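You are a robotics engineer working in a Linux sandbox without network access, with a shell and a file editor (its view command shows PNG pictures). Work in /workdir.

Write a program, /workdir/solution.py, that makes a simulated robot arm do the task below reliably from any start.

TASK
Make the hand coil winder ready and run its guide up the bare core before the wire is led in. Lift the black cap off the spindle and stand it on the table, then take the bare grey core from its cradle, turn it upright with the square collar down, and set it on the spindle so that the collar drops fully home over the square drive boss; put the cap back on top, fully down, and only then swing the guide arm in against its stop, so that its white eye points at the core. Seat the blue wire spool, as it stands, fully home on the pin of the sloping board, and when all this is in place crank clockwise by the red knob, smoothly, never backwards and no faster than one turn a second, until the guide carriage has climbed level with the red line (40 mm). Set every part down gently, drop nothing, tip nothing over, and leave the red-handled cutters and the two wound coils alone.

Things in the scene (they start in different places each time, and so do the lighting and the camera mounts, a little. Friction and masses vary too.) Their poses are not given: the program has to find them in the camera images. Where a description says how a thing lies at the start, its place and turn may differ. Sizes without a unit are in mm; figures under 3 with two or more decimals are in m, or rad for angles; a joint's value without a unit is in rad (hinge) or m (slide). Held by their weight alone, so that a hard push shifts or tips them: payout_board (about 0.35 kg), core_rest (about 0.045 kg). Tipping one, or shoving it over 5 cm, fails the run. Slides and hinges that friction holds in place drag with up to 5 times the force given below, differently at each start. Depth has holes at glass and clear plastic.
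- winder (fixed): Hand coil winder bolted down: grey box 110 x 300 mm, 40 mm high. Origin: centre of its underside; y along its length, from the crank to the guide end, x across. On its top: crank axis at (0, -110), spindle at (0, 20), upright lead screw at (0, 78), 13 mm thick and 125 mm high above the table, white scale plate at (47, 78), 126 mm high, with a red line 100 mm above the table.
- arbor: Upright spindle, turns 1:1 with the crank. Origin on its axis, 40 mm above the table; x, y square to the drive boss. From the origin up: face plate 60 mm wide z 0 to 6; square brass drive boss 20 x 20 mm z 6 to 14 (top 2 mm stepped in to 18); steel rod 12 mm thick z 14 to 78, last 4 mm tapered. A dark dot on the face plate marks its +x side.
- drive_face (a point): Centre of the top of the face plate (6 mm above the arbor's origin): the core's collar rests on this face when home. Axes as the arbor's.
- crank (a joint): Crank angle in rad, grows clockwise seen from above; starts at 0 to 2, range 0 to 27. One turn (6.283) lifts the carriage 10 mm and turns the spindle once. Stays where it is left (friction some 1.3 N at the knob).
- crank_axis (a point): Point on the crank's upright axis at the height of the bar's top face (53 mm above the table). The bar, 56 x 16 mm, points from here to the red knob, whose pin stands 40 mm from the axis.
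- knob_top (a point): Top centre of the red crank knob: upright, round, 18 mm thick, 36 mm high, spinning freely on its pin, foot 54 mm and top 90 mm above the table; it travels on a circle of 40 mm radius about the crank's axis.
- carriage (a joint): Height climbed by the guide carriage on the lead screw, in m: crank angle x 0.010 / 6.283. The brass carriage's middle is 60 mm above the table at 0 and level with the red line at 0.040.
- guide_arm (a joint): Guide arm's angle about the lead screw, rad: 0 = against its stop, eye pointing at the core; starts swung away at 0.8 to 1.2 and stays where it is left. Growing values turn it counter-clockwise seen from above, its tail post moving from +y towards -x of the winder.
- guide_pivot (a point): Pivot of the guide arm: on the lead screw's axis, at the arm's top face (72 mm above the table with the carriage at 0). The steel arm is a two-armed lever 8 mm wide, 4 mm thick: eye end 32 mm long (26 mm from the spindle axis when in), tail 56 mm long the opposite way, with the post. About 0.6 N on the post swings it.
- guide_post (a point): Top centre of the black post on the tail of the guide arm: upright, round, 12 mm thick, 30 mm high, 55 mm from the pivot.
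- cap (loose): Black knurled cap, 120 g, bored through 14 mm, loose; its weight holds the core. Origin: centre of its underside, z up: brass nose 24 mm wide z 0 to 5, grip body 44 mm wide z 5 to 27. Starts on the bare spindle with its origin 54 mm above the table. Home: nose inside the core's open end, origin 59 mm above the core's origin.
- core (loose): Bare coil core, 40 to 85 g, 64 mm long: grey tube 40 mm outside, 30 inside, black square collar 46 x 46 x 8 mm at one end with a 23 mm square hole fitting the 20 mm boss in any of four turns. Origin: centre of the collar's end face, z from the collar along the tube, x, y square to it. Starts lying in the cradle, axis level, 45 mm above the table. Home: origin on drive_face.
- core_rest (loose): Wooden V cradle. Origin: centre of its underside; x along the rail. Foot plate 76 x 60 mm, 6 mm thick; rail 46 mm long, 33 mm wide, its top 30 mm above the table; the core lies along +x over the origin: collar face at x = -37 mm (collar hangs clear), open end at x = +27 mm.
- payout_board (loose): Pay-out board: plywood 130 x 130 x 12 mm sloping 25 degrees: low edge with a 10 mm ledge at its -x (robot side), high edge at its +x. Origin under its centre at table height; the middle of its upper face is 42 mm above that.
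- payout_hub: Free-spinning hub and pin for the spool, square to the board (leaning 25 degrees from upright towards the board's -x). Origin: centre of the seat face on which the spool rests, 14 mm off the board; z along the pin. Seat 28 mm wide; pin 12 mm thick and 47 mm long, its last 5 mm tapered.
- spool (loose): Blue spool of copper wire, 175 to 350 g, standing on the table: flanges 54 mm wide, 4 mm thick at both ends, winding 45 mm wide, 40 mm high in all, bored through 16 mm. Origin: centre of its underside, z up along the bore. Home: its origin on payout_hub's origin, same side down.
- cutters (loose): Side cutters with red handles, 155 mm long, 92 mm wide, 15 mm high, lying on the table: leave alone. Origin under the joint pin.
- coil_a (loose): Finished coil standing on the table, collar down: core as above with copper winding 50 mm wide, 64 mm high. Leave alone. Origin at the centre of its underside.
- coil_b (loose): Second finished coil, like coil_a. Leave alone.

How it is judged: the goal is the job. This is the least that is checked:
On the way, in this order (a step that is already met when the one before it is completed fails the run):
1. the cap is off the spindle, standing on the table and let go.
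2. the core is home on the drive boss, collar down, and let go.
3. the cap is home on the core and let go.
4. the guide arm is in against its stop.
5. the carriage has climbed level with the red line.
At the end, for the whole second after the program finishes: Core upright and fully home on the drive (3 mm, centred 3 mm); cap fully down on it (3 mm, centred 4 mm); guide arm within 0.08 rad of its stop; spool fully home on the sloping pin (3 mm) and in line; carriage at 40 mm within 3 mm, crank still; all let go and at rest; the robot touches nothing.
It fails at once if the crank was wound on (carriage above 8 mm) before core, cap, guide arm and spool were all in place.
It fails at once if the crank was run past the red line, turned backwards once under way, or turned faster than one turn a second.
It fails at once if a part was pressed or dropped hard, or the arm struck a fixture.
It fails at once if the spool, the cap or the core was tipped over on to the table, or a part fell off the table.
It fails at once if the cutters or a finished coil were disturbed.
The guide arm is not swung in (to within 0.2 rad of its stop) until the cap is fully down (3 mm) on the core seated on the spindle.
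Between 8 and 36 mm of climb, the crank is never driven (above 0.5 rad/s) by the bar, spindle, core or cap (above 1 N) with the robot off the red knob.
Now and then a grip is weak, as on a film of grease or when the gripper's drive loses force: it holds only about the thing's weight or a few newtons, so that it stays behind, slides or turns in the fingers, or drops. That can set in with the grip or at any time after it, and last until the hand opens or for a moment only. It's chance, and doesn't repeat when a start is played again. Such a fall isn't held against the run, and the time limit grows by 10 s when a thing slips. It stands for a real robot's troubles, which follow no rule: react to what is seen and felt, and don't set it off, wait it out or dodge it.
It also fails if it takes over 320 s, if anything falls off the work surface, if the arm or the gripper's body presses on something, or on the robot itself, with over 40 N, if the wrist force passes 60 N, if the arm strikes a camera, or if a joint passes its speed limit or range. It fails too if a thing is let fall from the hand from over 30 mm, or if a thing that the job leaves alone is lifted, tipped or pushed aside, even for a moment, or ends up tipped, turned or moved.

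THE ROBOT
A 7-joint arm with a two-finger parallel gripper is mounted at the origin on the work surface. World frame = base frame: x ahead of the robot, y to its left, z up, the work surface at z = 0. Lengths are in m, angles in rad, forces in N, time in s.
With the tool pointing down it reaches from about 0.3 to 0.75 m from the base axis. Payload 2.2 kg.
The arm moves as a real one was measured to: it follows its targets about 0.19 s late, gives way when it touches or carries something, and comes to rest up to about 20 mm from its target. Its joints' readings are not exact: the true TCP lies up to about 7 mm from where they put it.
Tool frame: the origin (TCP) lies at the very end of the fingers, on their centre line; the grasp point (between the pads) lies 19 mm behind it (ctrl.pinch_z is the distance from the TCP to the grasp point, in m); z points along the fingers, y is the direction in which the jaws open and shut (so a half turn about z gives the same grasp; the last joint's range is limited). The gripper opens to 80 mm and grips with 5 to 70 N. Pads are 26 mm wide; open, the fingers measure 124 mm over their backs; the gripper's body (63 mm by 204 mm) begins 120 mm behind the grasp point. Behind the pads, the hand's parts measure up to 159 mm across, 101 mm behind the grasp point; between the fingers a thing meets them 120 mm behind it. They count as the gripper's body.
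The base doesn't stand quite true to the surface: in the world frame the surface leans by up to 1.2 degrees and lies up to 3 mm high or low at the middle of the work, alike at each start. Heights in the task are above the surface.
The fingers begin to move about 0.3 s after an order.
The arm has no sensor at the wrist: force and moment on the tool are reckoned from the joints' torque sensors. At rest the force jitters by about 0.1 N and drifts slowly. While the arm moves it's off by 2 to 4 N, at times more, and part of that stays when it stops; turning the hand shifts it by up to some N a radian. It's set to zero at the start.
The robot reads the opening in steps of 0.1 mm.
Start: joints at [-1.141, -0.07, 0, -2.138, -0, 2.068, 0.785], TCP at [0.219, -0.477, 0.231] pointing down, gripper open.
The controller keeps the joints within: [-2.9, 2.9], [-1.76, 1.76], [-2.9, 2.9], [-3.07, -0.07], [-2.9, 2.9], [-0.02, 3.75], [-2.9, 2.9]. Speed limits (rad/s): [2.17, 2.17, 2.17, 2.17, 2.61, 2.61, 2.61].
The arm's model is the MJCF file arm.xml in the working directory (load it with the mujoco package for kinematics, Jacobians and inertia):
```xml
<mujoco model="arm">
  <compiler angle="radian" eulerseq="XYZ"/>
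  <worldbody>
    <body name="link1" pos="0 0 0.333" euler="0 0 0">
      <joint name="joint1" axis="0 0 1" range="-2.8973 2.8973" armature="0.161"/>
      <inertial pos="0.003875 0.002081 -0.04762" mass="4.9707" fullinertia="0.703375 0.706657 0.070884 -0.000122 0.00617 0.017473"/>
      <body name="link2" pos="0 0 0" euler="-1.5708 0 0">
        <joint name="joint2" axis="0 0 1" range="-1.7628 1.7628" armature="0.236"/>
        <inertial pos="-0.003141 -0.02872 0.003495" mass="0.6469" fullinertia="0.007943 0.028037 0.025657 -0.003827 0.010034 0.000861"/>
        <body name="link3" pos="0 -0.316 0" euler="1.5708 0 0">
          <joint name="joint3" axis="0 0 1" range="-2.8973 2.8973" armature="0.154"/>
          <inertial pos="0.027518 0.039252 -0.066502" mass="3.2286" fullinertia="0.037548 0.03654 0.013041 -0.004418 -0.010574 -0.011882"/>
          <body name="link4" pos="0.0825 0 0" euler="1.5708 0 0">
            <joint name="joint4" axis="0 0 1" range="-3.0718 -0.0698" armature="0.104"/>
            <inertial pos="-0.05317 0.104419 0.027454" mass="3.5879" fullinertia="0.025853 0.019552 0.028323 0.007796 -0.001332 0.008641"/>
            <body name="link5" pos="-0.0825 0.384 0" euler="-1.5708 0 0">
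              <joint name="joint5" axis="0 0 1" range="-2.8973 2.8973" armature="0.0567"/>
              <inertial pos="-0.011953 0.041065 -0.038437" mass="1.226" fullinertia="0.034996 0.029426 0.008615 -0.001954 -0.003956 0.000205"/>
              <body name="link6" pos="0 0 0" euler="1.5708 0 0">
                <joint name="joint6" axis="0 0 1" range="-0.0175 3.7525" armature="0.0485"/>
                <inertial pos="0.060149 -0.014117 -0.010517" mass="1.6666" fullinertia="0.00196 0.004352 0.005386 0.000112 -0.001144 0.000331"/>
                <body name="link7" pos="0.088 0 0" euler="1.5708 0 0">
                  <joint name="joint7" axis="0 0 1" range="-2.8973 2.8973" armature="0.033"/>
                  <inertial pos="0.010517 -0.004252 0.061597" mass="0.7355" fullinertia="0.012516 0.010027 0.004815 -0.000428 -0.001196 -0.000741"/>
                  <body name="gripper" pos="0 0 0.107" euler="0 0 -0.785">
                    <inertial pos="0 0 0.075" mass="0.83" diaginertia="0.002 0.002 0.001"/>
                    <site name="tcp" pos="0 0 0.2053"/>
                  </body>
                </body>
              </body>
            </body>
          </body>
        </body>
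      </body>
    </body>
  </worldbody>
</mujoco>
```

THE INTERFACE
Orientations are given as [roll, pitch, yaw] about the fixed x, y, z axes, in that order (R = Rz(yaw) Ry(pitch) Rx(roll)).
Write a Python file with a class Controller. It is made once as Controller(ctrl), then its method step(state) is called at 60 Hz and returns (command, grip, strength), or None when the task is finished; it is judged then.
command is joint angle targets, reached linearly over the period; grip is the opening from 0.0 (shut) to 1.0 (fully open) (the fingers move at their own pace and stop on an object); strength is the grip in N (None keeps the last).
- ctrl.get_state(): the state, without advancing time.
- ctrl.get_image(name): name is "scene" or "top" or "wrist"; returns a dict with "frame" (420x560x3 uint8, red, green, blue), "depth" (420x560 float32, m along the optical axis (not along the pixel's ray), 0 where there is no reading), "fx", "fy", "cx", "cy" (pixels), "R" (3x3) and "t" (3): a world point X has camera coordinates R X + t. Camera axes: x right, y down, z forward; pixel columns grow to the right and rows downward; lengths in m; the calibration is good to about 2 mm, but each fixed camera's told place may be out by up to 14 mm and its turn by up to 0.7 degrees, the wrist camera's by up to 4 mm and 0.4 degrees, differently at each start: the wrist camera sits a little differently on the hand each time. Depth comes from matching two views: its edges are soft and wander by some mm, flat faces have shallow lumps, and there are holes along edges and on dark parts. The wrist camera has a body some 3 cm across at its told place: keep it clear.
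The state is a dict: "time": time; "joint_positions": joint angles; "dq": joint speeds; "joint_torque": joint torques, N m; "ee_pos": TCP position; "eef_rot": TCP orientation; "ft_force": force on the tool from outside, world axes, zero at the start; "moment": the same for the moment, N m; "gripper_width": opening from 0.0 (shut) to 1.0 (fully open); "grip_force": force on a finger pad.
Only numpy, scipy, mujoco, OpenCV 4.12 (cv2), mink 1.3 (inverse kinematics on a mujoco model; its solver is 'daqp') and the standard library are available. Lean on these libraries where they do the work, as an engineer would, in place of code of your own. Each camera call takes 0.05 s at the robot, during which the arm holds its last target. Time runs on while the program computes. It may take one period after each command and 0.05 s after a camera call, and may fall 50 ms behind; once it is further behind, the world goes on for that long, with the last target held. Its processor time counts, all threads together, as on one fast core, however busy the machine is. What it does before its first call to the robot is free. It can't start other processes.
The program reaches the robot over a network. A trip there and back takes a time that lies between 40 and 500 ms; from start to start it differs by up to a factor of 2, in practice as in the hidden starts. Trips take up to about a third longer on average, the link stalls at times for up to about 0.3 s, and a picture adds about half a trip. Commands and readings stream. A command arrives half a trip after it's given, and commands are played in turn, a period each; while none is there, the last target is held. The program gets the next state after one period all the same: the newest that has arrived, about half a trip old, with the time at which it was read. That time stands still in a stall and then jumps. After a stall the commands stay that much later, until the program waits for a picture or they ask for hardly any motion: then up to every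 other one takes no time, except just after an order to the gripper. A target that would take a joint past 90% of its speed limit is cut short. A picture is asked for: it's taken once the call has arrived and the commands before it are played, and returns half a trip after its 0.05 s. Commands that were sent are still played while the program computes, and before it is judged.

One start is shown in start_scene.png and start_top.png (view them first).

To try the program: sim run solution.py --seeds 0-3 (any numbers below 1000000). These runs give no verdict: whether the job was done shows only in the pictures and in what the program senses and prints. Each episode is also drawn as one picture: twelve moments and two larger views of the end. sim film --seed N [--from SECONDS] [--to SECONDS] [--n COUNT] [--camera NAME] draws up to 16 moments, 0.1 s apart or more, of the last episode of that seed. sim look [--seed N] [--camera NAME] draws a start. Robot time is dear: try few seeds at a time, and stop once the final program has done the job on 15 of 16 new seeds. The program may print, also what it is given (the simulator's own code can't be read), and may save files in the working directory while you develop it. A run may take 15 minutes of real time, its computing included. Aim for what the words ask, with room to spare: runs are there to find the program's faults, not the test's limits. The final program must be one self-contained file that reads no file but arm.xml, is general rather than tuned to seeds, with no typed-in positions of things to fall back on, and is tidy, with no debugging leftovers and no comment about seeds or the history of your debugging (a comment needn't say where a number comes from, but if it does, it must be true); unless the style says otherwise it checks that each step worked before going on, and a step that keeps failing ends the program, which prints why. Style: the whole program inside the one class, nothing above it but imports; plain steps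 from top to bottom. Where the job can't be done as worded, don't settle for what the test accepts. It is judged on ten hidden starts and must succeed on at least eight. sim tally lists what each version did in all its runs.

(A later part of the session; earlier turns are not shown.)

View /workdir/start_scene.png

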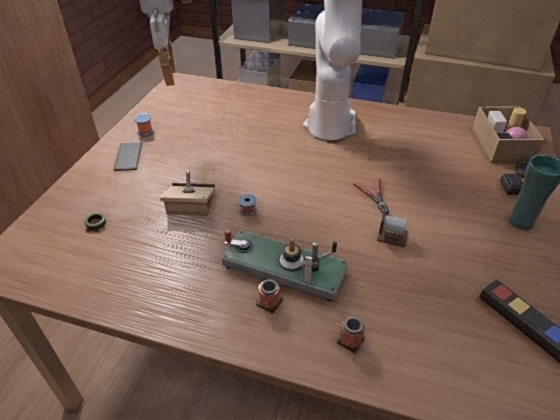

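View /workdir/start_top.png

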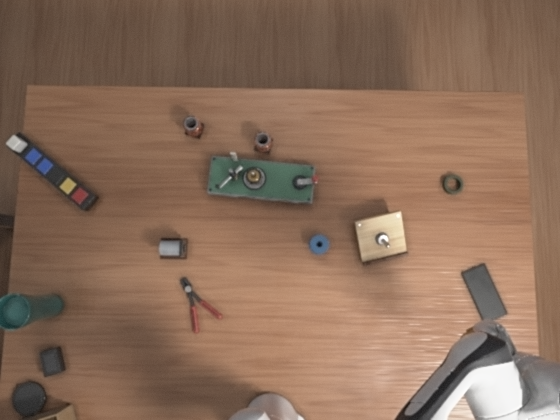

        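crank = self.crank_frame()
        knob = self.world(crank, (0.040, 0, 0))
        turns = np.linspace(0, 2 * np.pi, 25)
        ring = self.world(crank, 0.040 * np.c_[np.cos(turns), -np.sin(turns), 0 * turns]) - knob
        joints = [self.solve(self.shifted(start, offset), self.path[-1]) for offset in ring[:-1]]
        circle = CubicSpline(turns, joints + joints[:1], bc_type="periodic")

        lead, speed, lag = 0.0, 0.0, 0.0
        for _ in range(40 * self.RATE):
            x, y, _ = self.local(crank, knob + self.state["ee_pos"] - start[:3, 3])
            if abs(self.width() - 0.018) > 0.005 or abs(np.hypot(x, y) - 0.040) > 0.012:
                raise self.Setback("the knob slipped from the fingers")
            self.crank_angle += self.wrap(first - np.arctan2(y, x) - self.crank_angle)
            if first + lead - self.crank_angle > 2.6:
                raise self.Setback("the crank does not follow")
            left = goal + lag - first - lead
            if left < 0.005:
                return (yield from self.rest(firm=False))
            speed = min(speed + 1.5 / self.RATE, self.CRANK_SPEED, np.sqrt(2 * 1.5 * left))
            lead += speed / self.RATE
            yield from self.tick(circle(lead), firm=False)

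    # ------------------------------------------------------------------ moving a part

    def transfer(self, part, deliver, is_there):
        """Pick the part up wherever it now is, deliver it, and look that it has arrived."""
        if self.held is not None and self.fumbles >= 2:
            yield from self.set_down(self.free_spot(self.view, self.state["ee_pos"]))
        if self.held is None:
            pose = yield from self.find(part)
            if is_there(self.view, pose):
                return
            yield from self.pick(part, pose)
        self.fumbles += 1
        pose = yield from deliver()
        view = yield from self.look()
        pose, score = self.fit(view, part.shape, self.search(view, part.shape, pose, 0.005, pose[:3, 2]), 0.004, 0.05, 0.05)
        if score < 0.4 or not is_there(view, pose):
            raise self.Setback(f"the {part.name} is not in its place")

    def find(self, part):
        self.opening = self.STROKE
        for height in (0.15, 0.30):
            yield from self.travel(self.overhead(part.at, height))
            pose = self.recognise((yield from self.look()), part, height - 0.04)
            if pose is not None:
                part.at = self.world(pose, (0, 0, part.length / 2))
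                return pose
        raise self.Setback(f"the {part.name} is nowhere to be seen")

    def pick(self, part, pose):
        opening = min(part.width + 0.022, self.STROKE)
        tool = self.choose(self.grasps(part, pose), opening, part, pose)
        grasp = np.linalg.inv(pose) @ tool
        yield from self.travel(tool @ self.pose((0, 0, -0.07)))
        view = yield from self.look()
        self.opening = opening
        pose, score = self.fit(view, part.shape, self.search(view, part.shape, pose, 0.01, view.up), 0.005, 0.03, 0.03)
        if score < 0.4:
            raise self.Setback(f"the {part.name} is not where it seemed to be")
        self.way_out = pose[:3, 2] if pose[2, 2] > 0.85 else view.up
        yield from self.approach(pose @ grasp)
        yield from self.close_on(part.name, part.width, part.strength)
        self.held, self.hold, self.fumbles = part, np.linalg.inv(grasp), 0
        yield from self.glide(self.shifted(self.target(), 0.012 * self.way_out), 0.03, firm=False)
        yield from self.rise()
        self.fit_hold((yield from self.look()))

    def grasps(self, part, pose):
        """Hand poses on the part, with costs. A lying part is taken aslant, to be turned upright."""
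        standing = abs(pose[2, 2]) > 0.7
        if pose[2, 2] > 0.7:
            leans = [part.lean, part.lean + 0.25, part.lean - 0.25]
        elif standing:
            leans = [2.3, -2.3]
        else:
            leans = [0.85, 0.96, 1.07, -0.85, -0.96]
        top = self.local(pose, pose[:3, 3] + self.UP)
        spins = np.linspace(0, 2 * np.pi, 24, endpoint=False) + np.arctan2(-top[1], -top[0])
        for rank, lean in enumerate(leans):
            for spin in spins:
                tool = (pose @ self.pose((0, 0, part.grip[not standing]), (0, 0, spin)) @ self.pose(turn=(0, -lean, 0))
                        @ self.pose((0, 0, -self.ctrl.pinch_z), (np.pi, 0, 0)))
                tip = (tool[:3, 3] - self.view.table) @ self.view.up - 0.013 * abs(tool[2, 0])
                if standing or abs(tool[2, 1]) < 0.3:
                    yield self.shifted(tool, max(0, 0.004 - tip) * self.UP), rank + (0 if standing else 8 * abs(tool[2, 1]))

    def set_down(self, spot):
        """Stand the held part on the table, or lay it there if the hand cannot stand it."""
        part = self.held
        if self.hold[2, 2] < -0.35:
            rest = np.eye(4)
        else:
            hand = self.local(self.hold, np.array([0, 0, -1.0]))
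            rest = self.pose((0, 0, part.shape[:, 4].max() / 2)) @ np.linalg.inv(self.frame((0, 0, part.length / 2), hand * (1, 1, 0), self.UP))
        return (yield from self.place(lambda view: self.level(view or self.view, self.pose(spot)), 0.0, rest=rest))

    def place(self, find_seat, entry, ledge=0.0, spins=24, rest=np.eye(4)):
        """Lower the held part on to a seat along the seat's z axis and let it go; returns its pose.

        The part meets a pin at the height entry, and a square boss at the height ledge.
        """
        part, seat = self.held, find_seat(None)
        turns = [self.pose(turn=(0, 0, a)) @ rest for a in np.linspace(0, 2 * np.pi, spins, endpoint=False)]
        opening = min(part.width + 0.016, self.STROKE)
        tool = self.choose([(seat @ turn @ np.linalg.inv(self.hold), 0) for turn in turns], opening, part, seat @ rest)
        turn = np.linalg.inv(seat) @ tool @ self.hold

        # Stop beside the seat, where one picture shows both it and the part.
        aside = self.local(seat, (tool @ self.mount)[:3, 3]) * (1, 1, 0)
        aside *= -0.035 * (entry > 0) / np.linalg.norm(aside)
        yield from self.travel(self.shifted(tool, seat[:3, :3] @ (aside + (0, 0, entry + 0.018))))
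        view = yield from self.look()
        moved = self.fit_hold(view)
        if moved > 0.012:
            raise self.Setback(f"the {part.name} has moved in the fingers")
        seat = find_seat(view)
        tool = seat @ turn @ np.linalg.inv(self.hold)
        axis = self.way_out = seat[:3, 2]

        yield from self.approach(self.shifted(tool, (entry + 0.005) * axis), 0.0006)
        if entry:
            yield from self.press(tool, seat, entry - 0.008)
        if entry > 0.02:
            yield from self.glide(self.shifted(tool, (ledge + 0.004) * axis), 0.04)
            yield from self.rest(0.0006 if ledge else None)
        if ledge:
            yield from self.press(tool, seat, ledge - 0.008, twist=0.15)
        yield from self.press(tool, seat, -0.005)

        view = yield from self.look(firm=False)
        self.fit_hold(view)
        pose = view.tool @ self.hold
        if self.local(seat, pose[:3, 3])[2] - rest[2, 3] > 0.004:
            raise self.Setback(f"the {part.name} has not gone down")
        yield from self.let_go(opening)
        yield from self.glide(self.shifted(self.target(), 0.06 * axis), 0.1)
        return pose

    def press(self, tool, seat, height, twist=0.0):
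        """Lower the hand lightly to a height above home, and wiggle if the part catches on the way."""
        def caught():
            return (self.state["ee_pos"] - tool[:3, 3]) @ seat[:3, 2] > max(height, 0) + 0.0035

        goal = self.shifted(tool, height * seat[:3, 2])
        yield from self.glide(goal, 0.015, firm=False)
        yield from self.rest(firm=False)
        if not caught():
            return
        share = np.linspace(0, 1, 60)
        spiral = zip(0.007 * share * np.cos(25 * share), 0.007 * share * np.sin(25 * share), twist * share * np.sin(38 * share))
        poses = [seat @ self.pose((x, y, -0.003 * min(1, 400 * np.hypot(x, y))), (0, 0, a)) @ np.linalg.inv(seat) @ goal for x, y, a in spiral]
        yield from self.follow(poses, 7.0, firm=False, until=lambda: not caught())
        yield from self.glide(goal, 0.015, firm=False)
        yield from self.rest(firm=False)
        if caught():
            raise self.Setback(f"the {self.held.name} is caught on the way down")

    def choose(self, options, opening, part, pose):
        """The cheapest of some hand poses that the arm can reach and that has room round it."""
        cloud = self.view.things[::5]
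        cloud = cloud[self.distance(part.shape, self.local(pose, cloud)) > 0.007]
        if self.held is not None:
            cloud = cloud[self.distance(part.shape, self.local(self.view.tool @ self.hold, cloud)) > 0.007]
        posts = [(x, y, z) for x, y in ((0, 0.078), (0.047, 0.072), (0.047, 0.084)) for z in np.arange(0.04, 0.13, 0.005)]
        cloud = np.vstack([cloud[np.linalg.norm(cloud - pose[:3, 3], axis=1) < 0.15], self.tall,
                           self.world(self.winder, np.vstack([posts + np.array(d) for d in ((0, -0.006, 0), (-0.006, 0, 0), (0.006, 0, 0))]))])
        hand = self.hand_shape(opening)
        ranked = []
        for tool, cost in options:
            last = self.posture(tool)[6]
            if tool[2, 2] > -0.35 or abs(last) > 2.75:
                continue
            room = np.partition(self.distance(hand, self.local(tool, cloud)), 3)[3]
            if room > -0.002:
                cost += max(0, 0.018 - room) / 0.003 + 0.5 * abs(last - self.path[-1][6]) + 2 * (1 + tool[2, 2])
                ranked.append((cost + 3 * max(0, abs(last) - 2), tool))
        for _, tool in sorted(ranked, key=lambda option: option[0])[:12]:
            if self.reaches(tool) and self.reaches(self.shifted(tool, 0.08 * self.UP)):
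                return tool
        raise self.Setback(f"the hand has no room at the {part.name}")

    def reaches(self, tool):
        joints = self.solve(tool, self.posture(tool))
        if np.abs(self.tool_at(joints) - tool).max() > 0.002:
            return False
        links = self.data.xpos[4:8]
        return len(self.tall) == 0 or cKDTree(self.tall).query(np.linspace(links[:-1], links[1:], 6))[0].min() > 0.085

    def hand_shape(self, opening):
        half = 500 * opening
        fingers = [(0, side * (half + thick / 2), back, front, wide, thick, 0) for side in (-1, 1)
                   for back, front, wide, thick in ((-20, 0, 26, 12), (-45, -20, 26, 20), (-80, -45, 28, 28), (-139, -80, 40, 40))]
        return np.array(fingers + [(0, 0, -205, -139, 63, 204, 0), (67, -17, -205, -165, 40, 0, 0), (0, 0, -330, -205, 100, 0, 0)]) / 1000

    def back_off(self):
        """After a setback, get clear with the part if it is still held, else with open fingers."""
        self.opening = self.opening if self.held is not None else max(self.opening, self.grip_width + 0.016)
        yield from self.rest(firm=False, guard=False)
        self.rebase()
        try:
            yield from self.rise()
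            if self.held is not None:
                self.fit_hold((yield from self.look()))
        except self.Setback as why:
            print(f"{self.state['time']:5.1f} s  setback: {why}")
            yield from self.back_off()

    # ------------------------------------------------------------------ fingers

    def width(self):
        return self.state["gripper_width"] * self.STROKE

    def move_fingers(self, opening):
        """Give the order and wait, the arm's command frozen, until the fingers have stopped."""
        self.opening = opening
        before, widths = self.width(), deque(maxlen=12)
        for count in range(3 * self.RATE):
            yield self.command, self.opening / self.STROKE, self.strength
            widths.append((self.state["time"], self.width()))
            spent, travelled = np.ptp(widths, axis=0)
            started = abs(self.width() - before) > 0.002 or count > 1.5 * self.RATE
            if started and spent > 0.15 and travelled < 0.0003:
                return

    def close_on(self, name, width, strength):
        self.strength, self.grip_width = strength, width
        yield from self.move_fingers(0.0)
        self.rebase()
        if not -0.003 < self.width() - width < 0.005:
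            raise self.Setback(f"the fingers closed to {1000 * self.width():.0f} mm on the {name}")
        self.grip_width = self.width()

    def let_go(self, opening):
        yield from self.move_fingers(opening)
        if self.held is not None:
            self.held.at = self.world(self.target() @ self.hold, (0, 0, self.held.length / 2))
        self.held = None
        self.rebase()

    # ------------------------------------------------------------------ arm

    def overhead(self, point, height, yaw=None):
        """Hand pointing down with a point in the middle of the wrist camera's view."""
        if yaw is None:
            yaw = np.clip(np.arctan2(*self.target()[1::-1, 0]), -0.5, 1.8)
        tool = self.pose((point[0], point[1], height), (0, 0, yaw)) @ self.pose((-0.015, 0, 0), (np.pi, 0, 0))
        reach = np.hypot(*tool[:2, 3])
        tool[:2, 3] *= np.clip(reach, 0.33, 0.70) / reach
        return tool

    def over_winder(self):
        tool = self.overhead(self.world(self.winder, (-0.02, 0.01, 0)), 0.18, np.arctan2(*self.winder[1::-1, 0]))
        return tool

    def overhang(self, tool):
        """How far the held part reaches below the fingertips."""
        if self.held is None:
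            return 0.013 * abs(tool[2, 0])
        pose = tool @ self.hold
        lowest = pose[2, 3] + min(0, self.held.length * pose[2, 2]) - 0.03 * np.hypot(*pose[:2, 2])
        return max(0.01, tool[2, 3] - lowest)

    def rise(self):
        tool = self.target()
        way = self.CLEAR_HEIGHT + self.overhang(tool) - tool[2, 3]
        if way > 0.002:
            yield from self.glide(self.shifted(tool, way * self.way_out), 0.08)
        self.way_out = self.UP

    def travel(self, goal):
        """Up clear of everything, across while the joints turn evenly, and down to the goal."""
        yield from self.rise()
        first, last = self.path[-1], self.solve(goal, self.posture(goal))
        seeds = np.linspace(first, last, 14)
        poses = [self.tool_at(seed) for seed in seeds]
        ends = poses[0][:3, 3].copy(), goal[:3, 3].copy()
        ends[1][2] = max(ends[1][2], self.CLEAR_HEIGHT + self.overhang(goal))
        for tool, point in zip(poses, np.linspace(*ends, len(seeds))):
            tool[:3, 3] = point
        joints = [first] + [self.solve(tool, seed) for tool, seed in zip(poses[1:], seeds[1:])]
        yield from self.play(joints, 0.5 + np.linalg.norm(ends[1] - ends[0]) / 0.28)
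        yield from self.glide(goal, 0.12)

    def approach(self, goal, tolerance=0.001):
        yield from self.glide(goal, 0.05)
        yield from self.rest(tolerance)
        if np.linalg.norm(self.state["ee_pos"] - goal[:3, 3]) > 0.004:
            raise self.Setback("the hand was stopped short")

    def glide(self, goal, speed, firm=True):
        start = self.target()
        shift = goal[:3, 3] - start[:3, 3]
        turn = Rotation.from_matrix(goal[:3, :3] @ start[:3, :3].T).as_rotvec()
        way = max(np.linalg.norm(shift), 0.1 * np.linalg.norm(turn))
        if way > 0.0003:
            poses = [self.pose(start[:3, 3] + s * shift, s * turn) @ self.pose(-start[:3, 3]) @ start for s in np.linspace(0, 1, 5)]
            yield from self.follow(poses, 0.25 + way / speed, firm)

    def follow(self, poses, seconds, firm=True, until=lambda: False):
        joints = [self.path[-1]]
        for tool in poses[1:]:
            joints.append(self.solve(tool, joints[-1]))
        yield from self.play(joints, seconds, firm, until)

    def play(self, joints, seconds, firm=True, until=lambda: False):
        spline = CubicSpline(np.linspace(0, 1, len(joints)), joints)
        seconds = max(seconds, 1.15 * np.abs(spline(np.linspace(0, 1, 50), 1)).max())
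        for phase in np.linspace(0, np.pi, int(seconds * self.RATE) + 2)[1:]:
            if until():
                return
            yield from self.tick(spline((1 - np.cos(phase)) / 2), firm)

    def rest(self, tolerance=None, firm=True, guard=True):
        """Hold the target until the hand is still and, if a tolerance is given, on the target."""
        goal, trace, start = self.target()[:3, 3], deque(maxlen=12), self.state["time"]
        for _ in range(3 * self.RATE):
            yield from self.tick(self.path[-1], firm, guard)
            trace.append(np.r_[self.state["time"], self.state["ee_pos"]])
            spent, *moved = np.ptp(trace, axis=0)
            there = tolerance is None or np.linalg.norm(self.state["ee_pos"] - goal) < tolerance
            if self.state["time"] - start > 0.5 and spent > 0.15 and max(moved) < 0.0005 and there:
                return

    def tick(self, joints, firm=True, guard=True):
        """One period: aim off by as much as the arm's damping, friction and load will take back.

        A firm arm also works off its error, measured to the nearest point of its recent path so
        that the link's delay does not matter. Otherwise it stays a soft spring, for contact.
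        """
        speed = (joints - self.path[-1]) * self.RATE
        self.path.append(joints)
        self.tool_at(joints)
        mujoco.mj_comPos(self.model, self.data)
        jacobian = np.zeros((6, 7))
        mujoco.mj_jacBody(self.model, self.data, jacobian[:3], jacobian[3:], self.model.body("gripper").id)
        spring = self.JOINT_SPRING + jacobian.T @ self.FLANGE_SPRING @ jacobian
        damper = self.JOINT_DAMPER + jacobian.T @ self.FLANGE_DAMPER @ jacobian

        wanted = speed
        if firm:
            errors = np.array(self.path)[:-8] - self.state["joint_positions"]
            error = errors[np.argmin((errors @ spring * errors).sum(1))]
            wanted = speed + 2 * error
            if np.abs(self.state["dq"]).max() < 0.25 and np.abs(speed).max() < 0.25:
                self.trim = np.clip(self.trim + spring @ np.clip(error, -0.02, 0.02) / self.RATE, -4, 4)
        self.sense = np.clip(self.sense + 0.25 * np.clip(wanted / 0.004, -1, 1) * (np.abs(wanted) > 0.0006), -1, 1)
        load = self.SAG + (self.held.weight if self.held is not None else 0)
        torque = damper @ speed + self.FRICTION * self.sense + self.trim + jacobian[2] * load
        self.command = self.command + np.clip(joints + np.linalg.solve(spring, torque) - self.command, -0.028, 0.028)
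        yield self.command, self.opening / self.STROKE, self.strength

        if self.held is not None and self.width() < self.grip_width - 0.006:
            self.lose()
        if guard and np.linalg.norm(self.state["ft_force"]) > 28:
            raise self.Setback("the hand pressed on something")

    def lose(self):
        part, self.held = self.held, None
        part.at = np.array(self.state["ee_pos"])
        raise self.Setback(f"the {part.name} slipped from the fingers")

    def rebase(self):
        """Take the arm's target to be where the arm is."""
        self.path = deque([np.array(self.state["joint_positions"])] * 50, maxlen=50)

    def target(self):
        return self.tool_at(self.path[-1])

    def tool_at(self, joints):
        self.data.qpos[:] = joints
        mujoco.mj_kinematics(self.model, self.data)
        tool = np.eye(4)
        tool[:3] = np.c_[self.data.site("tcp").xmat.reshape(3, 3), self.data.site("tcp").xpos]
        return tool

    def posture(self, tool):
        """Elbow-up joint angles to start the search for a hand pose from."""
        base = np.arctan2(*self.world(tool, (0, 0, -0.3))[1::-1])
        yaw = np.arctan2(tool[1, 0] + tool[0, 1], tool[0, 0] - tool[1, 1])
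        return np.array([base, 0.2, 0, -2.1, 0, 2.3, self.wrap(np.pi / 4 + base - yaw)])

    def solve(self, tool, seed):
        seed = np.clip(seed, self.model.jnt_range[:, 0] + 0.11, self.model.jnt_range[:, 1] - 0.11)
        self.solver.update(seed)
        self.posture_task.set_target(seed)
        self.tool_task.set_target(mink.SE3.from_matrix(tool))
        for _ in range(30):
            change = mink.solve_ik(self.solver, [self.tool_task, self.posture_task], 1.0, "daqp", limits=self.limits)
            self.solver.integrate_inplace(change, 1.0)
            if np.abs(change).max() < 0.002:
                break
        return self.solver.q

    # ------------------------------------------------------------------ finding things

    def read_layout(self, top):
        """Rough poses of the winder and the pay-out hub, and places of the core and the spool."""
        hue, saturation, value = np.moveaxis(top.hsv, 2, 0)
        labels, count = ndimage.label(ndimage.binary_opening(top.raised & (top.height > 0.018), iterations=2))
        green = top.raised & (abs(hue - 75.0) < 22) & (saturation > 40) & (abs(top.height - 0.04) < 0.012)
        patches, _ = ndimage.label(ndimage.binary_closing(green, iterations=2))
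        if not green.any():
            raise self.Setback("the top camera does not see the winder")
        lid = top.points[green & (patches == np.bincount(patches[green])[1:].argmax() + 1)]
        centre, sides, angle = cv2.minAreaRect(lid[:, :2].astype(np.float32))
        angle = np.radians(angle) + (sides[0] > sides[1]) * np.pi / 2
        winder = self.level(top, self.pose((*centre, 0), (0, 0, angle)))
        x, y, z = self.local(winder, top.things).T
        if np.median(y[(abs(x) < 0.05) & (abs(y) < 0.15) & (z > 0.06)]) < 0:
            winder = winder @ self.pose(turn=(0, 0, np.pi))

        boards, cores, spools = [], [], []
        off_winder = self.distance(self.WINDER[:1], self.local(winder, top.points.reshape(-1, 3)) * (1, 1, 0)) > 0.01
        labels, count = ndimage.label((labels > 0) & off_winder.reshape(labels.shape))
        for label in range(1, count + 1):
            blob = labels == label
            points, heights = top.points[blob], top.height[blob]
            middle, tall = points.mean(0), np.percentile(heights, 85)
            if len(points) < 60 or tall > 0.1 or not 0.28 < np.hypot(*middle[:2]) < 0.8:
                continue
            short, long = sorted(cv2.minAreaRect(points[:, :2].astype(np.float32))[1])
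            inner = np.linalg.norm(points[:, :2] - middle[:2], axis=1) < 0.012
            if short > 0.08:
                centre, normal, _ = self.plane(points, (0.01, 0.006))
                boards.append((abs(np.arccos(normal @ top.up) - np.radians(25)), self.frame(centre + 0.014 * normal, normal, top.up)))
            blue = (abs(hue[blob] - 105.0) < 15) & (saturation[blob] > 50)
            if blue.sum() > 60 and abs(tall - 0.04) < 0.035:
                centre = points[blue].mean(0)
                bore = np.linalg.norm(top.points[..., :2] - centre[:2], axis=2) < 0.008
                size = np.sqrt(4 * np.linalg.eigvalsh(np.cov(points[blue, :2].T)).max()) * 2
                spools.append((value[bore].min(initial=255) / np.median(value[blob][blue]) + abs(size - 0.054) / 0.02, centre))
            elif inner.any() and long < 0.11:
                unlike = abs(np.median(heights[inner]) - 0.062) + abs(long - 0.066) + abs(short - 0.046)
                cores.append((unlike / 0.02 + np.median(saturation[blob][inner]) / 60 - np.median(value[blob][inner]) / 100, middle))
        if not (boards and cores and spools):
            raise self.Setback("the top camera does not see the board, the core and the spool")
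        return [winder] + [min(found, key=lambda entry: entry[0])[1] for found in (boards, cores, spools)]

    def free_spot(self, view, near):
        """The nearest piece of table, seen by the wrist camera, with room round it for the hand."""
        spots = view.points[abs(view.height) < 0.002][::40]
        spots = spots[abs(np.hypot(*spots[:, :2].T) - 0.48) < 0.12]
        if len(spots) == 0:
            raise self.Setback("no free table in view")
        things = view.things[view.things[:, 2] < 0.1][::7]
        room = cKDTree(np.vstack([things, self.clutter])[:, :2]).query(spots[:, :2])[0]
        return spots[np.argmin(np.linalg.norm(spots - near, axis=1) - 5 * np.minimum(room, 0.085))]

    def recognise(self, view, part, radius):
        """The part's pose, standing, upside down or lying, if it is near its last known place."""
        loose = view.raised & (np.linalg.norm(view.points[..., :2] - part.at[:2], axis=2) < radius)
        points = view.points[loose]
        loose[loose] = ((self.distance(self.WINDER, self.local(self.winder, points)) > 0.007)
                        & (self.distance(self.PAYOUT, self.local(self.hub, points)) > 0.007))
        labels, count = ndimage.label(ndimage.binary_closing(loose, iterations=2))
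        hue, saturation, value = np.moveaxis(view.hsv, 2, 0)
        blue = (abs(hue - 105.0) < 15) & (saturation > 50)
        copper = (abs(hue - 7.0) < 8) & (saturation > 100) & (value > 70)

        guesses = []
        for label in np.argsort(-np.bincount(labels[loose], minlength=count + 1))[:8]:
            blob = loose & (labels == label)
            if blob.sum() < 200 or (blue[blob].mean() > 0.1) != (part is self.spool):
                continue
            if part is not self.spool and copper[blob].mean() > 0.25:
                continue
            points, heights = view.points[blob], view.height[blob]
            tall = np.percentile(heights, 95)
            crown = np.median(points[heights > tall - 0.009], axis=0)
            crown += view.up * (tall - (crown - view.table) @ view.up)
            top, sample = self.frame(crown, view.up, (1, 0, 0)), points[::len(points) // 300 + 1]
            ways = [((0, 0, a), (0, 0, 0), part.length / 2) for a in ((0, 0.52, 1.05) if part is self.core else (0,))]
            ways += [(spin, (np.pi, 0, 0), depth) for spin, _, depth in ways if part is not self.spool]
            ways += [((0, 0, a), (np.pi / 2, 0, 0), part.width / 2) for a in np.arange(0, 2 * np.pi, np.pi / 8)]
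            for spin, tip, depth in ways:
                guess = top @ self.pose((0, 0, -depth), spin) @ self.pose(turn=tip) @ self.pose((0, 0, -part.length / 2))
                guess, agreement = self.align(part.shape, guess, sample)
                guesses.append((agreement * min(1, blob.sum() / 1000), guess))
        best, best_score = None, 0.3
        for _, guess in sorted(guesses, key=lambda entry: -entry[0])[:5]:
            pose, score = self.fit(view, part.shape, self.search(view, part.shape, guess, 0.006, view.up), 0.005, 0.1, 0.2)
            score *= min(1, self.cover(view, part.shape, pose) / 0.6)
            if score > best_score:
                best, best_score = pose, score
        return best

    def calibrate_wrist(self):
        """Find where the wrist camera really sits on the hand from its view of the open fingers."""
        image = self.ctrl.get_image("wrist")
        tool = self.tool_at(self.ctrl.get_state()["joint_positions"])
        self.mount = self.told_mount = np.linalg.inv(tool) @ self.camera_pose(image)
        view = self.digest(image, tool @ self.mount, tool, 0.07)
        x, y, z = self.local(tool, view.hand).T
        middle = abs(z + 0.05) < 0.03
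        ahead = np.percentile(x[middle], 80) - 0.013
        faces = [middle & (abs(x - ahead) < 0.007) & (abs(y - side) < 0.007) for side in (-0.04, 0.04)]
        guess = tool @ self.pose((ahead, np.mean([np.median(y[face]) for face in faces]), 0))
        view.things = view.hand[faces[0] | faces[1]]
        pads, _ = self.fit(view, self.PADS, guess, 0.002, 0.001, 0.001)
        self.mount = self.pose(-self.local(tool, pads[:3, 3])) @ self.told_mount
        self.grip_width = 0.0

    def fit_winder(self, view):
        guess = self.search(view, self.WINDER, self.level(view, self.winder), 0.012, view.up)
        pose, score = self.fit(view, self.WINDER, guess, 0.005, 0.003, 0.03)
        if score < 0.35:
            raise self.Setback("the winder was not recognised")
        self.winder = pose

    def fit_arbor(self, view):
        self.fit_winder(view)
        turns = self.arbor_turn + np.arange(-0.78, 0.78, 0.06)
        poses = [self.winder @ self.pose((0, 0.020, 0.046), (0, 0, turn)) for turn in turns]
        guess = max(poses, key=lambda pose: self.match(view, self.ARBOR[2:4], pose))
        pose, score = self.fit(view, self.ARBOR, guess, 0.001, 0.001, 0.1)
        if score < 0.35:
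            raise self.Setback("the drive boss was not recognised")
        self.winder = self.shifted(self.winder, pose[:3, 3] - guess[:3, 3])
        self.arbor_turn = np.arctan2(*(self.winder[:3, :3].T @ pose[:3, 0])[1::-1])

    def fit_crank(self, view):
        """Correct the crank's angle, known to within half a turn, from the red knob."""
        hue, saturation, _ = np.moveaxis(view.hsv, 2, 0)
        red = view.points[view.raised & (abs(hue - 90.0) > 80) & (saturation > 70)]
        x, y, z = self.local(self.crank_frame(), red).T
        knob = (abs(np.hypot(x, y) - 0.040) < 0.012) & (abs(z - 0.08) < 0.015)
        if knob.sum() < 20:
            raise self.Setback("the red knob is not in view")
        guess = self.crank_frame() @ self.pose(turn=(0, 0, np.arctan2(np.median(y[knob]), np.median(x[knob]))))
        pose, _ = self.fit(view, self.CRANK, guess, 0.001, 0.001, 0.2)
        x, y, _ = self.local(self.crank_frame(), self.world(pose, (0.040, 0, 0)))
        self.crank_angle -= np.arctan2(y, x)
        return self.crank_angle

    def fit_guide(self, view):
        """The guide arm's angle from its stop and the height the carriage has climbed."""
        pivot = self.winder @ self.pose((0, 0.078, 0.072))
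        x, y, z = self.local(pivot, view.things).T
        radius, angle = np.hypot(x, y), np.arctan2(-x, y)
        tail = (abs(radius - 0.032) < 0.012) & (abs(angle - 0.65) < 0.95) & (abs(z - 0.02) < 0.03)
        if tail.sum() < 15:
            raise self.Setback("the guide arm is not in view")
        height = np.percentile(z[tail], 75)
        poses = [pivot @ self.pose((0, 0, height), (0, 0, np.median(angle[tail]) + turn)) for turn in np.arange(-0.2, 0.2, 0.02)]
        pose, score = self.fit(view, self.GUIDE, max(poses, key=lambda pose: self.match(view, self.GUIDE, pose)), (0.0005, 0.0005, 0.005), 0.001, 0.1)
        if score < 0.3:
            raise self.Setback("the guide arm was not recognised")
        x, y, z = self.local(pivot, self.world(pose, (0, 0.055, 0)))
        return np.arctan2(-x, y), z

    def fit_hub(self, view, span):
        guess = self.search(view, self.PAYOUT, self.hub, span, self.hub[:3, 2])
        pose, _ = self.fit(view, self.PAYOUT, guess, 0.008, 0.03, 0.1, reaches=(6, 4, 3))
        pose, score = self.fit(view, self.PAYOUT, pose, 0.003, 0.01, 0.02)
        if score < 0.4:
            raise self.Setback("the pay-out pin was not recognised")
        self.hub = pose

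    def fit_hold(self, view):
        """Measure how the part sits in the hand; returns how far its base has moved there."""
        part, before = self.held, view.tool @ self.hold
        pose, score = self.fit(view, part.shape, before, 0.004, 0.06, 0.2)
        score *= min(1, self.cover(view, part.shape, pose) / 0.45)
        if score < 0.5:
            near = self.local(view.tool, view.things)
            near = view.things[(abs(near[:, 1]) < part.width / 2) & (np.linalg.norm(near + (0, 0, 0.015), axis=1) < 0.06)]
            pinch = view.tool @ self.pose((0, 0, -self.ctrl.pinch_z))
            guesses = [pinch @ self.pose((0, 0, slide), (0, turn, 0)) @ np.linalg.inv(pinch) @ before
                       for slide in (0, 0.012) for turn in np.arange(-1.5, 1.6, 0.25)]
            guesses = [self.align(part.shape, guess, near[::len(near) // 300 + 1]) for guess in guesses if len(near) > 100]
            for guess, _ in sorted(guesses, key=lambda entry: -entry[1])[:4]:
                other, other_score = self.fit(view, part.shape, guess, 0.005, 0.15, 0.2, reaches=(8, 6, 4, 3, 2, 2))
                other_score *= min(1, self.cover(view, part.shape, other) / 0.45)
                if other_score > score:
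                    pose, score = other, other_score
        if score < 0.25:
            raise self.Setback(f"the {part.name} was not recognised in the hand")
        self.hold = np.linalg.inv(view.tool) @ pose
        return np.linalg.norm(pose[:3, 3] - before[:3, 3])

    def drive_face(self):
        return self.winder @ self.pose((0, 0.020, 0.046), (0, 0, self.arbor_turn))

    def crank_frame(self):
        return self.winder @ self.pose((0, -0.110, 0), (0, 0, -self.crank_angle))

    def on_spindle(self, view, pose, height):
        if not self.is_home(pose, self.drive_face() @ self.pose((0, 0, height)), 0.02, 0.2):
            return False
        self.fit_winder(view)
        return self.is_home(pose, self.drive_face() @ self.pose((0, 0, height)), 0.0025, 0.08, 0.0035)

    def is_home(self, pose, seat, height, tilt, radius=0.02):
        x, y, z = self.local(seat, pose[:3, 3])
        return abs(z) < height and np.hypot(x, y) < radius and pose[:3, 2] @ seat[:3, 2] > np.cos(tilt)

    # ------------------------------------------------------------------ pictures

    def look(self, firm=True):
        yield from self.rest(firm=firm)
        image = self.ctrl.get_image("wrist")
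        tool = self.camera_pose(image) @ np.linalg.inv(self.told_mount)
        self.view = self.digest(image, tool @ self.mount, tool, self.ctrl.get_state()["gripper_width"] * self.STROKE)
        yield from self.tick(self.path[-1], firm)
        return self.view

    def top_view(self):
        image = self.ctrl.get_image("top")
        return self.digest(dict(image, depth=cv2.medianBlur(image["depth"], 3)), self.camera_pose(image))

    def camera_pose(self, image):
        return np.linalg.inv(np.vstack([np.c_[image["R"], image["t"]], (0, 0, 0, 1)]))

    def digest(self, image, camera, tool=None, opening=0.0):
        """A picture with its points in space, the table's plane, and what stands above it."""
        depth, colour = image["depth"], image["frame"]
        focal, centre = np.array([image["fx"], image["fy"]]), np.array([image["cx"], image["cy"]])
        rays = np.dstack([(np.dstack(np.indices(depth.shape)[::-1]) - centre) / focal, np.ones(depth.shape)])
        points = self.world(camera, rays * depth[..., None])
        smooth = cv2.medianBlur(depth, 3)
        sound = (depth > 0) & (cv2.morphologyEx(smooth, cv2.MORPH_GRADIENT, np.ones((3, 3))) < 0.025 * depth)
        hand = np.zeros_like(sound)
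        if tool is not None:
            x, y, z = np.moveaxis(self.local(tool, points), 2, 0)
            hand = (abs(x) < 0.025) & (abs(y) > opening / 2 - 0.001) & (abs(y) < opening / 2 + 0.008 - z / 2) & (z < 0.003) | (z < -0.075)
        sound &= ~hand
        noise = 0.003 if tool is not None else 0.007
        table, up, _ = self.plane(points[sound & (abs(points[..., 2]) < 0.03)][::11], noise * np.array([4, 2, 1.4, 1]))
        height = np.where(depth > 0, (points - table) @ up, np.nan)
        gx, gy = (cv2.Sobel(colour, cv2.CV_32F, *order, scale=1 / 8) for order in ((1, 0), (0, 1)))
        return SimpleNamespace(
            camera=camera, tool=tool, focal=focal, centre=centre, points=points, height=height, table=table, up=up,
            colour=colour.astype(np.float32), hsv=cv2.cvtColor(cv2.blur(colour, (2, 2)), cv2.COLOR_RGB2HSV),
            gradient=np.dstack([(gx * gx).sum(2), (gx * gy).sum(2), (gy * gy).sum(2)]),
            front=np.where(smooth > 0, smooth, cv2.dilate(smooth, np.ones((5, 5)))),
            raised=sound & (height > noise + 0.005), things=points[sound & (height > noise + 0.001)],
            hand=points[hand & (depth > 0)])

    def search(self, view, shape, guess, span, axis):
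        """Slide a shape, square to an axis, to where its outline best matches the picture."""
        points, _, normals = self.visible_edges(view, shape, guess, 0.03)
        if len(points) == 0:
            return guess
        few = slice(None, None, len(points) // 250 + 1)
        grid = np.arange(-span, span + 1e-6, 0.001)
        shifts = np.dstack(np.meshgrid(grid, grid)).reshape(-1, 2) @ self.frame((0, 0, 0), axis, (1, 0, 0))[:3, :2].T
        pixels, _ = self.project(view, self.world(guess, points[few]) + shifts[:, None])
        return self.shifted(guess, shifts[self.edge_score(view, pixels, normals[few]).argmax()])

    def align(self, shape, guess, points):
        """Shift a shape on to some points; also returns the share of them that lie on it."""
        def gaps(shift):
            return self.distance(shape, self.local(guess, points - shift))

        result = least_squares(gaps, np.zeros(3), loss="cauchy", f_scale=0.003, x_scale=0.005, max_nfev=6)
        return self.shifted(guess, result.x), np.mean(np.exp(-(result.fun / 0.002) ** 2))

    def fit(self, view, shape, guess, shift, tilt, spin, reaches=(4, 3, 2, 2)):
        """Refine a pose on edges and depth; shift, tilt and spin say how unsure the guess is."""
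        slack = np.r_[np.broadcast_to(shift, 3), tilt, tilt, spin]
        cloud = view.things[np.linalg.norm(view.things - guess[:3, 3], axis=1) < 0.09 + shape[:, 5].max() / 2]
        cloud = cloud[::len(cloud) // 6000 + 1]
        cloud = cloud[self.distance(shape, self.local(guess, cloud)) < 0.002 * reaches[0]]
        cloud = cloud[::len(cloud) // 600 + 1]

        def moved(change):
            return guess @ self.pose(*np.split(change * slack, 2))

        change = np.zeros(6)
        for reach in reaches:
            gaps = self.distance(shape, self.local(moved(change), cloud))
            depth_weight = np.clip(1 - (gaps / (0.0015 * reach)) ** 2, 0, 1) / 0.0015
            points, pixels, normals, edge_weight = self.find_edges(view, shape, moved(change), reach)

            def misfit(step):
                pose = moved(change + step)
                edges = ((self.project(view, self.world(pose, points))[0] - pixels) * normals).sum(1)
                return np.r_[edges * edge_weight, self.distance(shape, self.local(pose, cloud)) * depth_weight, 3 * (change + step)]

            change = change + least_squares(misfit, np.zeros(6), max_nfev=3).x
        return moved(change), self.match(view, shape, moved(change))

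    def find_edges(self, view, shape, pose, reach):
        """For points on a shape's outline, the picture's nearest clear edge within reach pixels."""
        points, pixels, normals = self.visible_edges(view, shape, pose, 0.012 + 0.001 * reach)
        if len(points) == 0:
            return points, pixels, normals, np.zeros(0)
        steps = np.arange(-reach - 0.5, reach + 0.6, 0.25)
        strips = pixels[:, None] + steps[:, None] * normals[:, None]
        along = normals[:, None, ::-1] * (1, -1)
        colour = sum(cv2.remap(view.colour, np.float32(strips + k * along), None, cv2.INTER_LINEAR) for k in (-1, 0, 1)) / 3
        contrast, steps = np.linalg.norm(colour[:, 4:] - colour[:, :-4], axis=2), steps[2:-2]
        contrast *= contrast == ndimage.maximum_filter1d(contrast, 5, axis=1)
        contrast[:, [0, -1]] = 0
        best = (contrast / (contrast + 25) * np.exp(-(steps / reach) ** 2)).argmax(1)
        strength = np.clip((contrast[np.arange(len(best)), best] - 4) / 12, 0, 1)
        return points, pixels + steps[best, None] * normals, normals, strength / np.hypot(steps[best], 0.4 * reach)

    def match(self, view, shape, pose):
        """How well a shape's outline agrees with the picture, from 0 to 1."""
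        _, pixels, normals = self.visible_edges(view, shape, pose, 0.012)
        return self.edge_score(view, pixels[None], normals)[0] if len(pixels) else 0.0

    def cover(self, view, shape, pose):
        """The share of a shape's area in the picture whose depth lies on the shape."""
        pixels, _ = self.project(view, self.world(pose, self.outline(shape, self.local(pose, view.camera[:3, 3]))[0]))
        near = view.things[np.linalg.norm(view.things - pose[:3, 3], axis=1) < 0.08]
        on_shape = abs(self.distance(shape, self.local(pose, near))) < 0.002
        return on_shape.sum() / (cv2.contourArea(cv2.convexHull(np.float32(pixels))) + 1)

    def edge_score(self, view, pixels, normals):
        xx, xy, yy = np.moveaxis(cv2.remap(view.gradient, np.float32(pixels), None, cv2.INTER_LINEAR), 2, 0)
        across = xx * normals[:, 0] ** 2 + 2 * xy * normals[:, 0] * normals[:, 1] + yy * normals[:, 1] ** 2
        return (np.maximum(2 * across - xx - yy, 0) / (xx + yy + 60)).sum(1) / max(len(normals), 30)

    def visible_edges(self, view, shape, pose, margin):
        """Outline points that nothing hides by more than a margin, with their pixels and normals."""
        points, along = self.outline(shape, self.local(pose, view.camera[:3, 3]))
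        pixels, depth = self.project(view, self.world(pose, points))
        tangents = self.project(view, self.world(pose, points + 0.001 * along))[0] - pixels
        normals = tangents[:, ::-1] * (1, -1) / (np.linalg.norm(tangents, axis=1)[:, None] + 1e-9)
        seen = ndimage.map_coordinates(view.front, pixels.T[::-1], order=0) > depth - margin
        return points[seen], pixels[seen], normals[seen]

    def outline(self, shape, eye):
        """Points and directions along those rims and sides of a shape that face an eye."""
        lines = []
        for x, y, bottom, top, width, length, bore in shape:
            for wide, long in [(width, length), (bore, bore * (length > 0))][:1 + (bore > 0)]:
                if long > 0:
                    ring = np.array([(-1, -1), (1, -1), (1, 1), (-1, 1), (-1, -1)]) * (wide / 2, long / 2) + (x, y)
                    sides = ring[:4]
                else:
                    graze = np.arccos(min(1, wide / 2 / np.hypot(eye[0] - x, eye[1] - y)))
                    angles = np.r_[np.arctan2(eye[1] - y, eye[0] - x) + (-graze, graze), np.linspace(0, 2 * np.pi, int(1200 * wide) + 12)]
                    sides, ring = np.split(wide / 2 * np.c_[np.cos(angles), np.sin(angles)] + (x, y), [2])
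                lines += [np.insert(np.c_[ring[:-1], ring[1:]], [2, 4], z, axis=1) for z in (bottom, top)]
                if wide == width:
                    lines.append(np.insert(np.c_[sides, sides], [2, 4], (bottom, top), axis=1))
        start, end = np.hsplit(np.vstack(lines), 2)
        counts = np.clip(np.linalg.norm(end - start, axis=1) / 0.0022, 1, 30).astype(int)
        along = np.repeat(end - start, counts, axis=0)
        points = np.repeat(start, counts, axis=0) + along * np.concatenate([(np.arange(n) + 0.5) / n for n in counts])[:, None]
        rays = (eye - points) / np.linalg.norm(eye - points, axis=1)[:, None]
        probes = points + rays * np.linspace(0.03, 0.26, 24)[:, None, None] ** 2
        seen = self.distance(shape, probes.reshape(-1, 3)).reshape(24, -1).min(0) > -0.0003
        return points[seen], along[seen] / np.linalg.norm(along[seen], axis=1)[:, None]

    def project(self, view, points):
        points = self.local(view.camera, points)
        return points[..., :2] / points[..., 2:] * view.focal + view.centre, points[..., 2]

    def level(self, view, pose):
        """A pose stood on the table as this picture sees it."""
        origin = pose[:3, 3] - view.up * ((pose[:3, 3] - view.table) @ view.up)
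        return self.frame(origin, view.up, pose[:3, 0])

    # ------------------------------------------------------------------ geometry

    @staticmethod
    def distance(shape, points):
        """Signed distance of points from a shape, in the shape's own frame."""
        x, y, bottom, top, width, length, bore = shape.T[:, :, None]
        dx, dy, z = abs(points[:, 0] - x), abs(points[:, 1] - y), points[:, 2]
        radius = np.sqrt(dx * dx + dy * dy)
        side = np.where(length > 0, np.maximum(dx - width / 2, dy - length / 2), radius - width / 2)
        side = np.where(bore > 0, np.maximum(side, bore / 2 - np.where(length > 0, np.maximum(dx, dy), radius)), side)
        ends = np.maximum(bottom - z, z - top)
        return np.where((side > 0) & (ends > 0), np.sqrt(side * side + ends * ends), np.maximum(side, ends)).min(0)

    @staticmethod
    def plane(points, bands):
        """A point on, and the upward normal of, the plane that most points lie near."""
        near = points
        for band in bands:
            centre, normal = near.mean(0), np.linalg.eigh(np.cov(near.T))[1][:, 0]
            near = points[abs((points - centre) @ normal) < band]
        return centre, normal * np.sign(normal[2]), len(near)

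    @staticmethod
    def pose(position=(0, 0, 0), turn=(0, 0, 0)):
        pose = np.eye(4)
        pose[:3] = np.c_[cv2.Rodrigues(np.array(turn, float))[0], position]
        return pose

    @staticmethod
    def frame(origin, z, towards_x):
        z = z / np.linalg.norm(z)
        y = np.cross(z, towards_x) / np.linalg.norm(np.cross(z, towards_x))
        return np.vstack([np.c_[np.cross(y, z), y, z, origin], (0, 0, 0, 1)])

    @staticmethod
    def shifted(pose, shift):
        pose = pose.copy()
        pose[:3, 3] += shift
        return pose

    @staticmethod
    def local(pose, points):
        return (points - pose[:3, 3]) @ pose[:3, :3]

    @staticmethod
    def world(pose, points):
        return np.asarray(points) @ pose[:3, :3].T + pose[:3, 3]

    @staticmethod
    def wrap(angle):
        return (angle + np.pi) % (2 * np.pi) - np.pi
E
cat > dev/t2.py <<'E'
from u import *
import sys,glob,time;sys.path.insert(0,'.')
from solution import Controller
class Fake:
    pinch_z=.0189
    def __init__(s,D):s.D=D
    def get_image(s,n):return s.D[n]
    def get_state(s):return s.D['st']
def tile(v,view,sol,T,size=420,txt=''):
    p,px,_=v.visible_edges(view,sol,T,.012)
    if len(px)==0:px=np.array([[0,0],[559,419.]])
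    c=(px.max(0)+px.min(0))/2;k=size/((px.max(0)-px.min(0)).max()+24)
    M=np.array([[k,0,size/2-k*c[0]],[0,k,size/2-k*c[1]]]);im=cv2.warpAffine(view.colour[...,::-1].astype('u1'),M,(size,size),flags=cv2.INTER_CUBIC)
    for q in px@M[:,:2].T+M[:,2]:cv2.circle(im,tuple(np.round(q).astype(int).tolist()),1,(0,255,0),-1)
    cv2.putText(im,txt,(3,14),0,.5,(0,255,255),1)
    return im
def sheet(o,fn='dev/m.png',n=4):
    o=o+[o[0]*0]*(-len(o)%n);cv2.imwrite(fn,np.vstack([np.hstack(o[i:i+n]) for i in range(0,len(o),n)]))
if __name__=='__main__':
  o=[]
  for f in sorted(glob.glob('dev/start_*.pkl'))+['dev/d0.pkl']:
    D=pickle.load(open(f,'rb'));c=Controller(Fake(D));t=time.process_time();c.calibrate_wrist();top=c.top_view();W,H,co,sp=c.read_layout(top)
    print(W[:3,3],round(np.arctan2(W[1,0],W[0,0]),2),H[:3,3],H[:3,2],co,sp,(c.mount-c.told_mount)[:3,3]*1e3,round(time.process_time()-t,2))
    im=D['top']['frame'][...,::-1].copy();im[top.raised]//=2
    for p in(c.world(W,(0,.02,.08)),H[:3,3],co,sp):cv2.circle(im,tuple(c.project(top,p)[0].astype(int).tolist()),4,(0,255,0),1)
    o.append(cv2.resize(im,(420,315)))
  log,ims=pickle.load(open('dev/d1.pkl','rb'));V={}
  for n,im,st in ims:
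    tool=c.camera_pose(im)@np.linalg.inv(c.told_mount);V[n]=c.digest(im,tool@c.mount,tool,.08)
  sheet(o,'dev/m2.png');o=[]
  c.hub=H;c.winder=c.search(V['cap'],c.WINDER,c.level(V['cap'],W),.035,V['cap'].up);c.fit_winder(V['cap']);c.core.at=co;c.spool.at=sp;c.cap.at=c.world(c.winder,(0,.02,.07));c.crank_angle=1.
  print(c.fit_crank(V['cap']),c.fit_guide(V['cap']))
  for n,p in(('cap',c.cap),('cap2',c.cap),('free',c.cap),('core',c.core),('core2',c.core),('spool',c.spool),('crank',c.spool),('cap2',c.core)):
    if n=='cap2' and p is c.core:p.at=np.array([.75,.06,0])
    t=time.process_time();T=c.recognise(V[n],p,.11)
    if T is None:print(n,p.name,None);continue
    print(n,p.name,T[:3,3],T[:3,2],c.match(V[n],p.shape,T),c.cover(V[n],p.shape,T),time.process_time()-t);o.append(tile(c,V[n],p.shape,T))
  sheet(o)
E
python dev/t2.py
```

```text
[ 0.5959  0.0594 -0.0144] -0.13 [ 0.5019 -0.2762  0.0464] [-0.4249  0.0161  0.9051] [0.5297 0.3069 0.0335] [ 0.4214 -0.0372  0.0169] [-0.6913  0.5974 -0.7923] 0.74
[ 0.6478 -0.0785  0.0022] 0.03 [ 0.5416 -0.3691  0.0656] [-0.4013  0.0289  0.9155] [0.4715 0.2784 0.0463] [ 0.436  -0.0721  0.0326] [0.2137 0.653  0.2133] 0.54
[ 0.6116  0.0781 -0.0084] 0.14 [ 0.4532 -0.2833  0.0473] [-0.3927 -0.0239  0.9193] [0.4239 0.3546 0.0456] [ 0.4872 -0.0686  0.0267] [ 1.8255  3.4511 -0.1669] 0.74
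[ 0.5975 -0.0096  0.0085] -0.13 [ 0.4803 -0.2546  0.0662] [-0.3734  0.0848  0.9238] [0.4473 0.2363 0.0576] [ 0.4342 -0.0193  0.0394] [ 3.5428  0.1999 -0.3496] 0.55
[ 0.6315  0.0201 -0.0063] -0.07 [ 0.4267 -0.2603  0.0527] [-0.3714  0.0741  0.9255] [0.4331 0.3643 0.0369] [ 0.4895 -0.1248  0.0291] [-2.3971 -0.2341 -0.9531] 0.49
[0.657  0.0157 0.0024] -0.03 [ 0.4511 -0.3111  0.0639] [-0.3909 -0.0616  0.9184] [0.4142 0.3398 0.0464] [ 0.5065 -0.1705  0.0412] [ 0.5323 -0.6356  0.6725] 0.47
[ 0.6469 -0.084   0.0029] -0.07 [ 0.5199 -0.2738  0.0591] [-0.3881  0.0632  0.9195] [0.4824 0.2172 0.0455] [ 0.4131 -0.1665  0.0326] [ 0.4996  1.8279 -0.3639] 0.51
[ 0.6057 -0.0255  0.0081] 0.08 [ 0.4619 -0.3132  0.0671] [-0.3711  0.0764  0.9254] [0.4785 0.2381 0.0515] [ 0.4324 -0.1141  0.0407] [ 1.3078  2.2817 -0.0112] 0.56
[ 0.6576 -0.0233  0.0054] 0.08 [ 0.5026 -0.3026  0.0624] [-0.3704  0.1362  0.9188] [0.4144 0.2478 0.0528] [ 0.4839 -0.0723  0.0368] [ 0.322  -0.846   0.2327] 0.48
[ 0.6241 -0.0433 -0.0034] -0.11 [ 0.4534 -0.2508  0.0529] [-0.3935  0.0422  0.9184] [0.4797 0.3188 0.0438] [0.4663 0.0077 0.0273] [ 2.4679  3.2859 -0.798 ] 0.62
[0.6154 0.0293 0.0003] -0.16 [ 0.4939 -0.2555  0.0595] [-0.3886  0.1141  0.9143] [0.4702 0.2295 0.0458] [ 0.4268 -0.1347  0.0347] [ 2.4426 -0.4876 -0.2   ] 0.45
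0.8343176449895933 (np.float64(1.1643323208235237), np.float64(0.0013641659000323476))
cap cap [0.6217 0.0512 0.0555] [-0.0327  0.0088  0.9994] 0.7427332592605017 0.6023380754820061 0.546841916
cap2 cap [0.6231 0.0501 0.0557] [-0.0405  0.0319  0.9987] 0.7834203409135728 0.6253131651555531 0.7513213860000008
free cap [0.6222 0.0508 0.0562] [-0.0249  0.0225  0.9994] 0.7686123721461041 0.6528508763774766 0.6528281749999998
core core [0.471  0.1993 0.047 ] [ 0.0111  0.9998 -0.0148] 0.5462517519155718 0.5862077186956914 0.48328857999999997
core2 core [0.4722 0.203  0.0466] [ 0.0113  0.9998 -0.0158] 0.7242390658885856 0.589767047125094 0.5934135919999992
spool spool [ 0.4322 -0.1367  0.0018] [-0.0324  0.017   0.9993] 0.7083387617058269 0.7063196448727249 0.5620924909999996
crank spool [ 0.4331 -0.1353  0.0003] [-0.0208  0.021   0.9996] 0.6674215306059068 0.695889031230157 0.6350437740000014
cap2 core None
```

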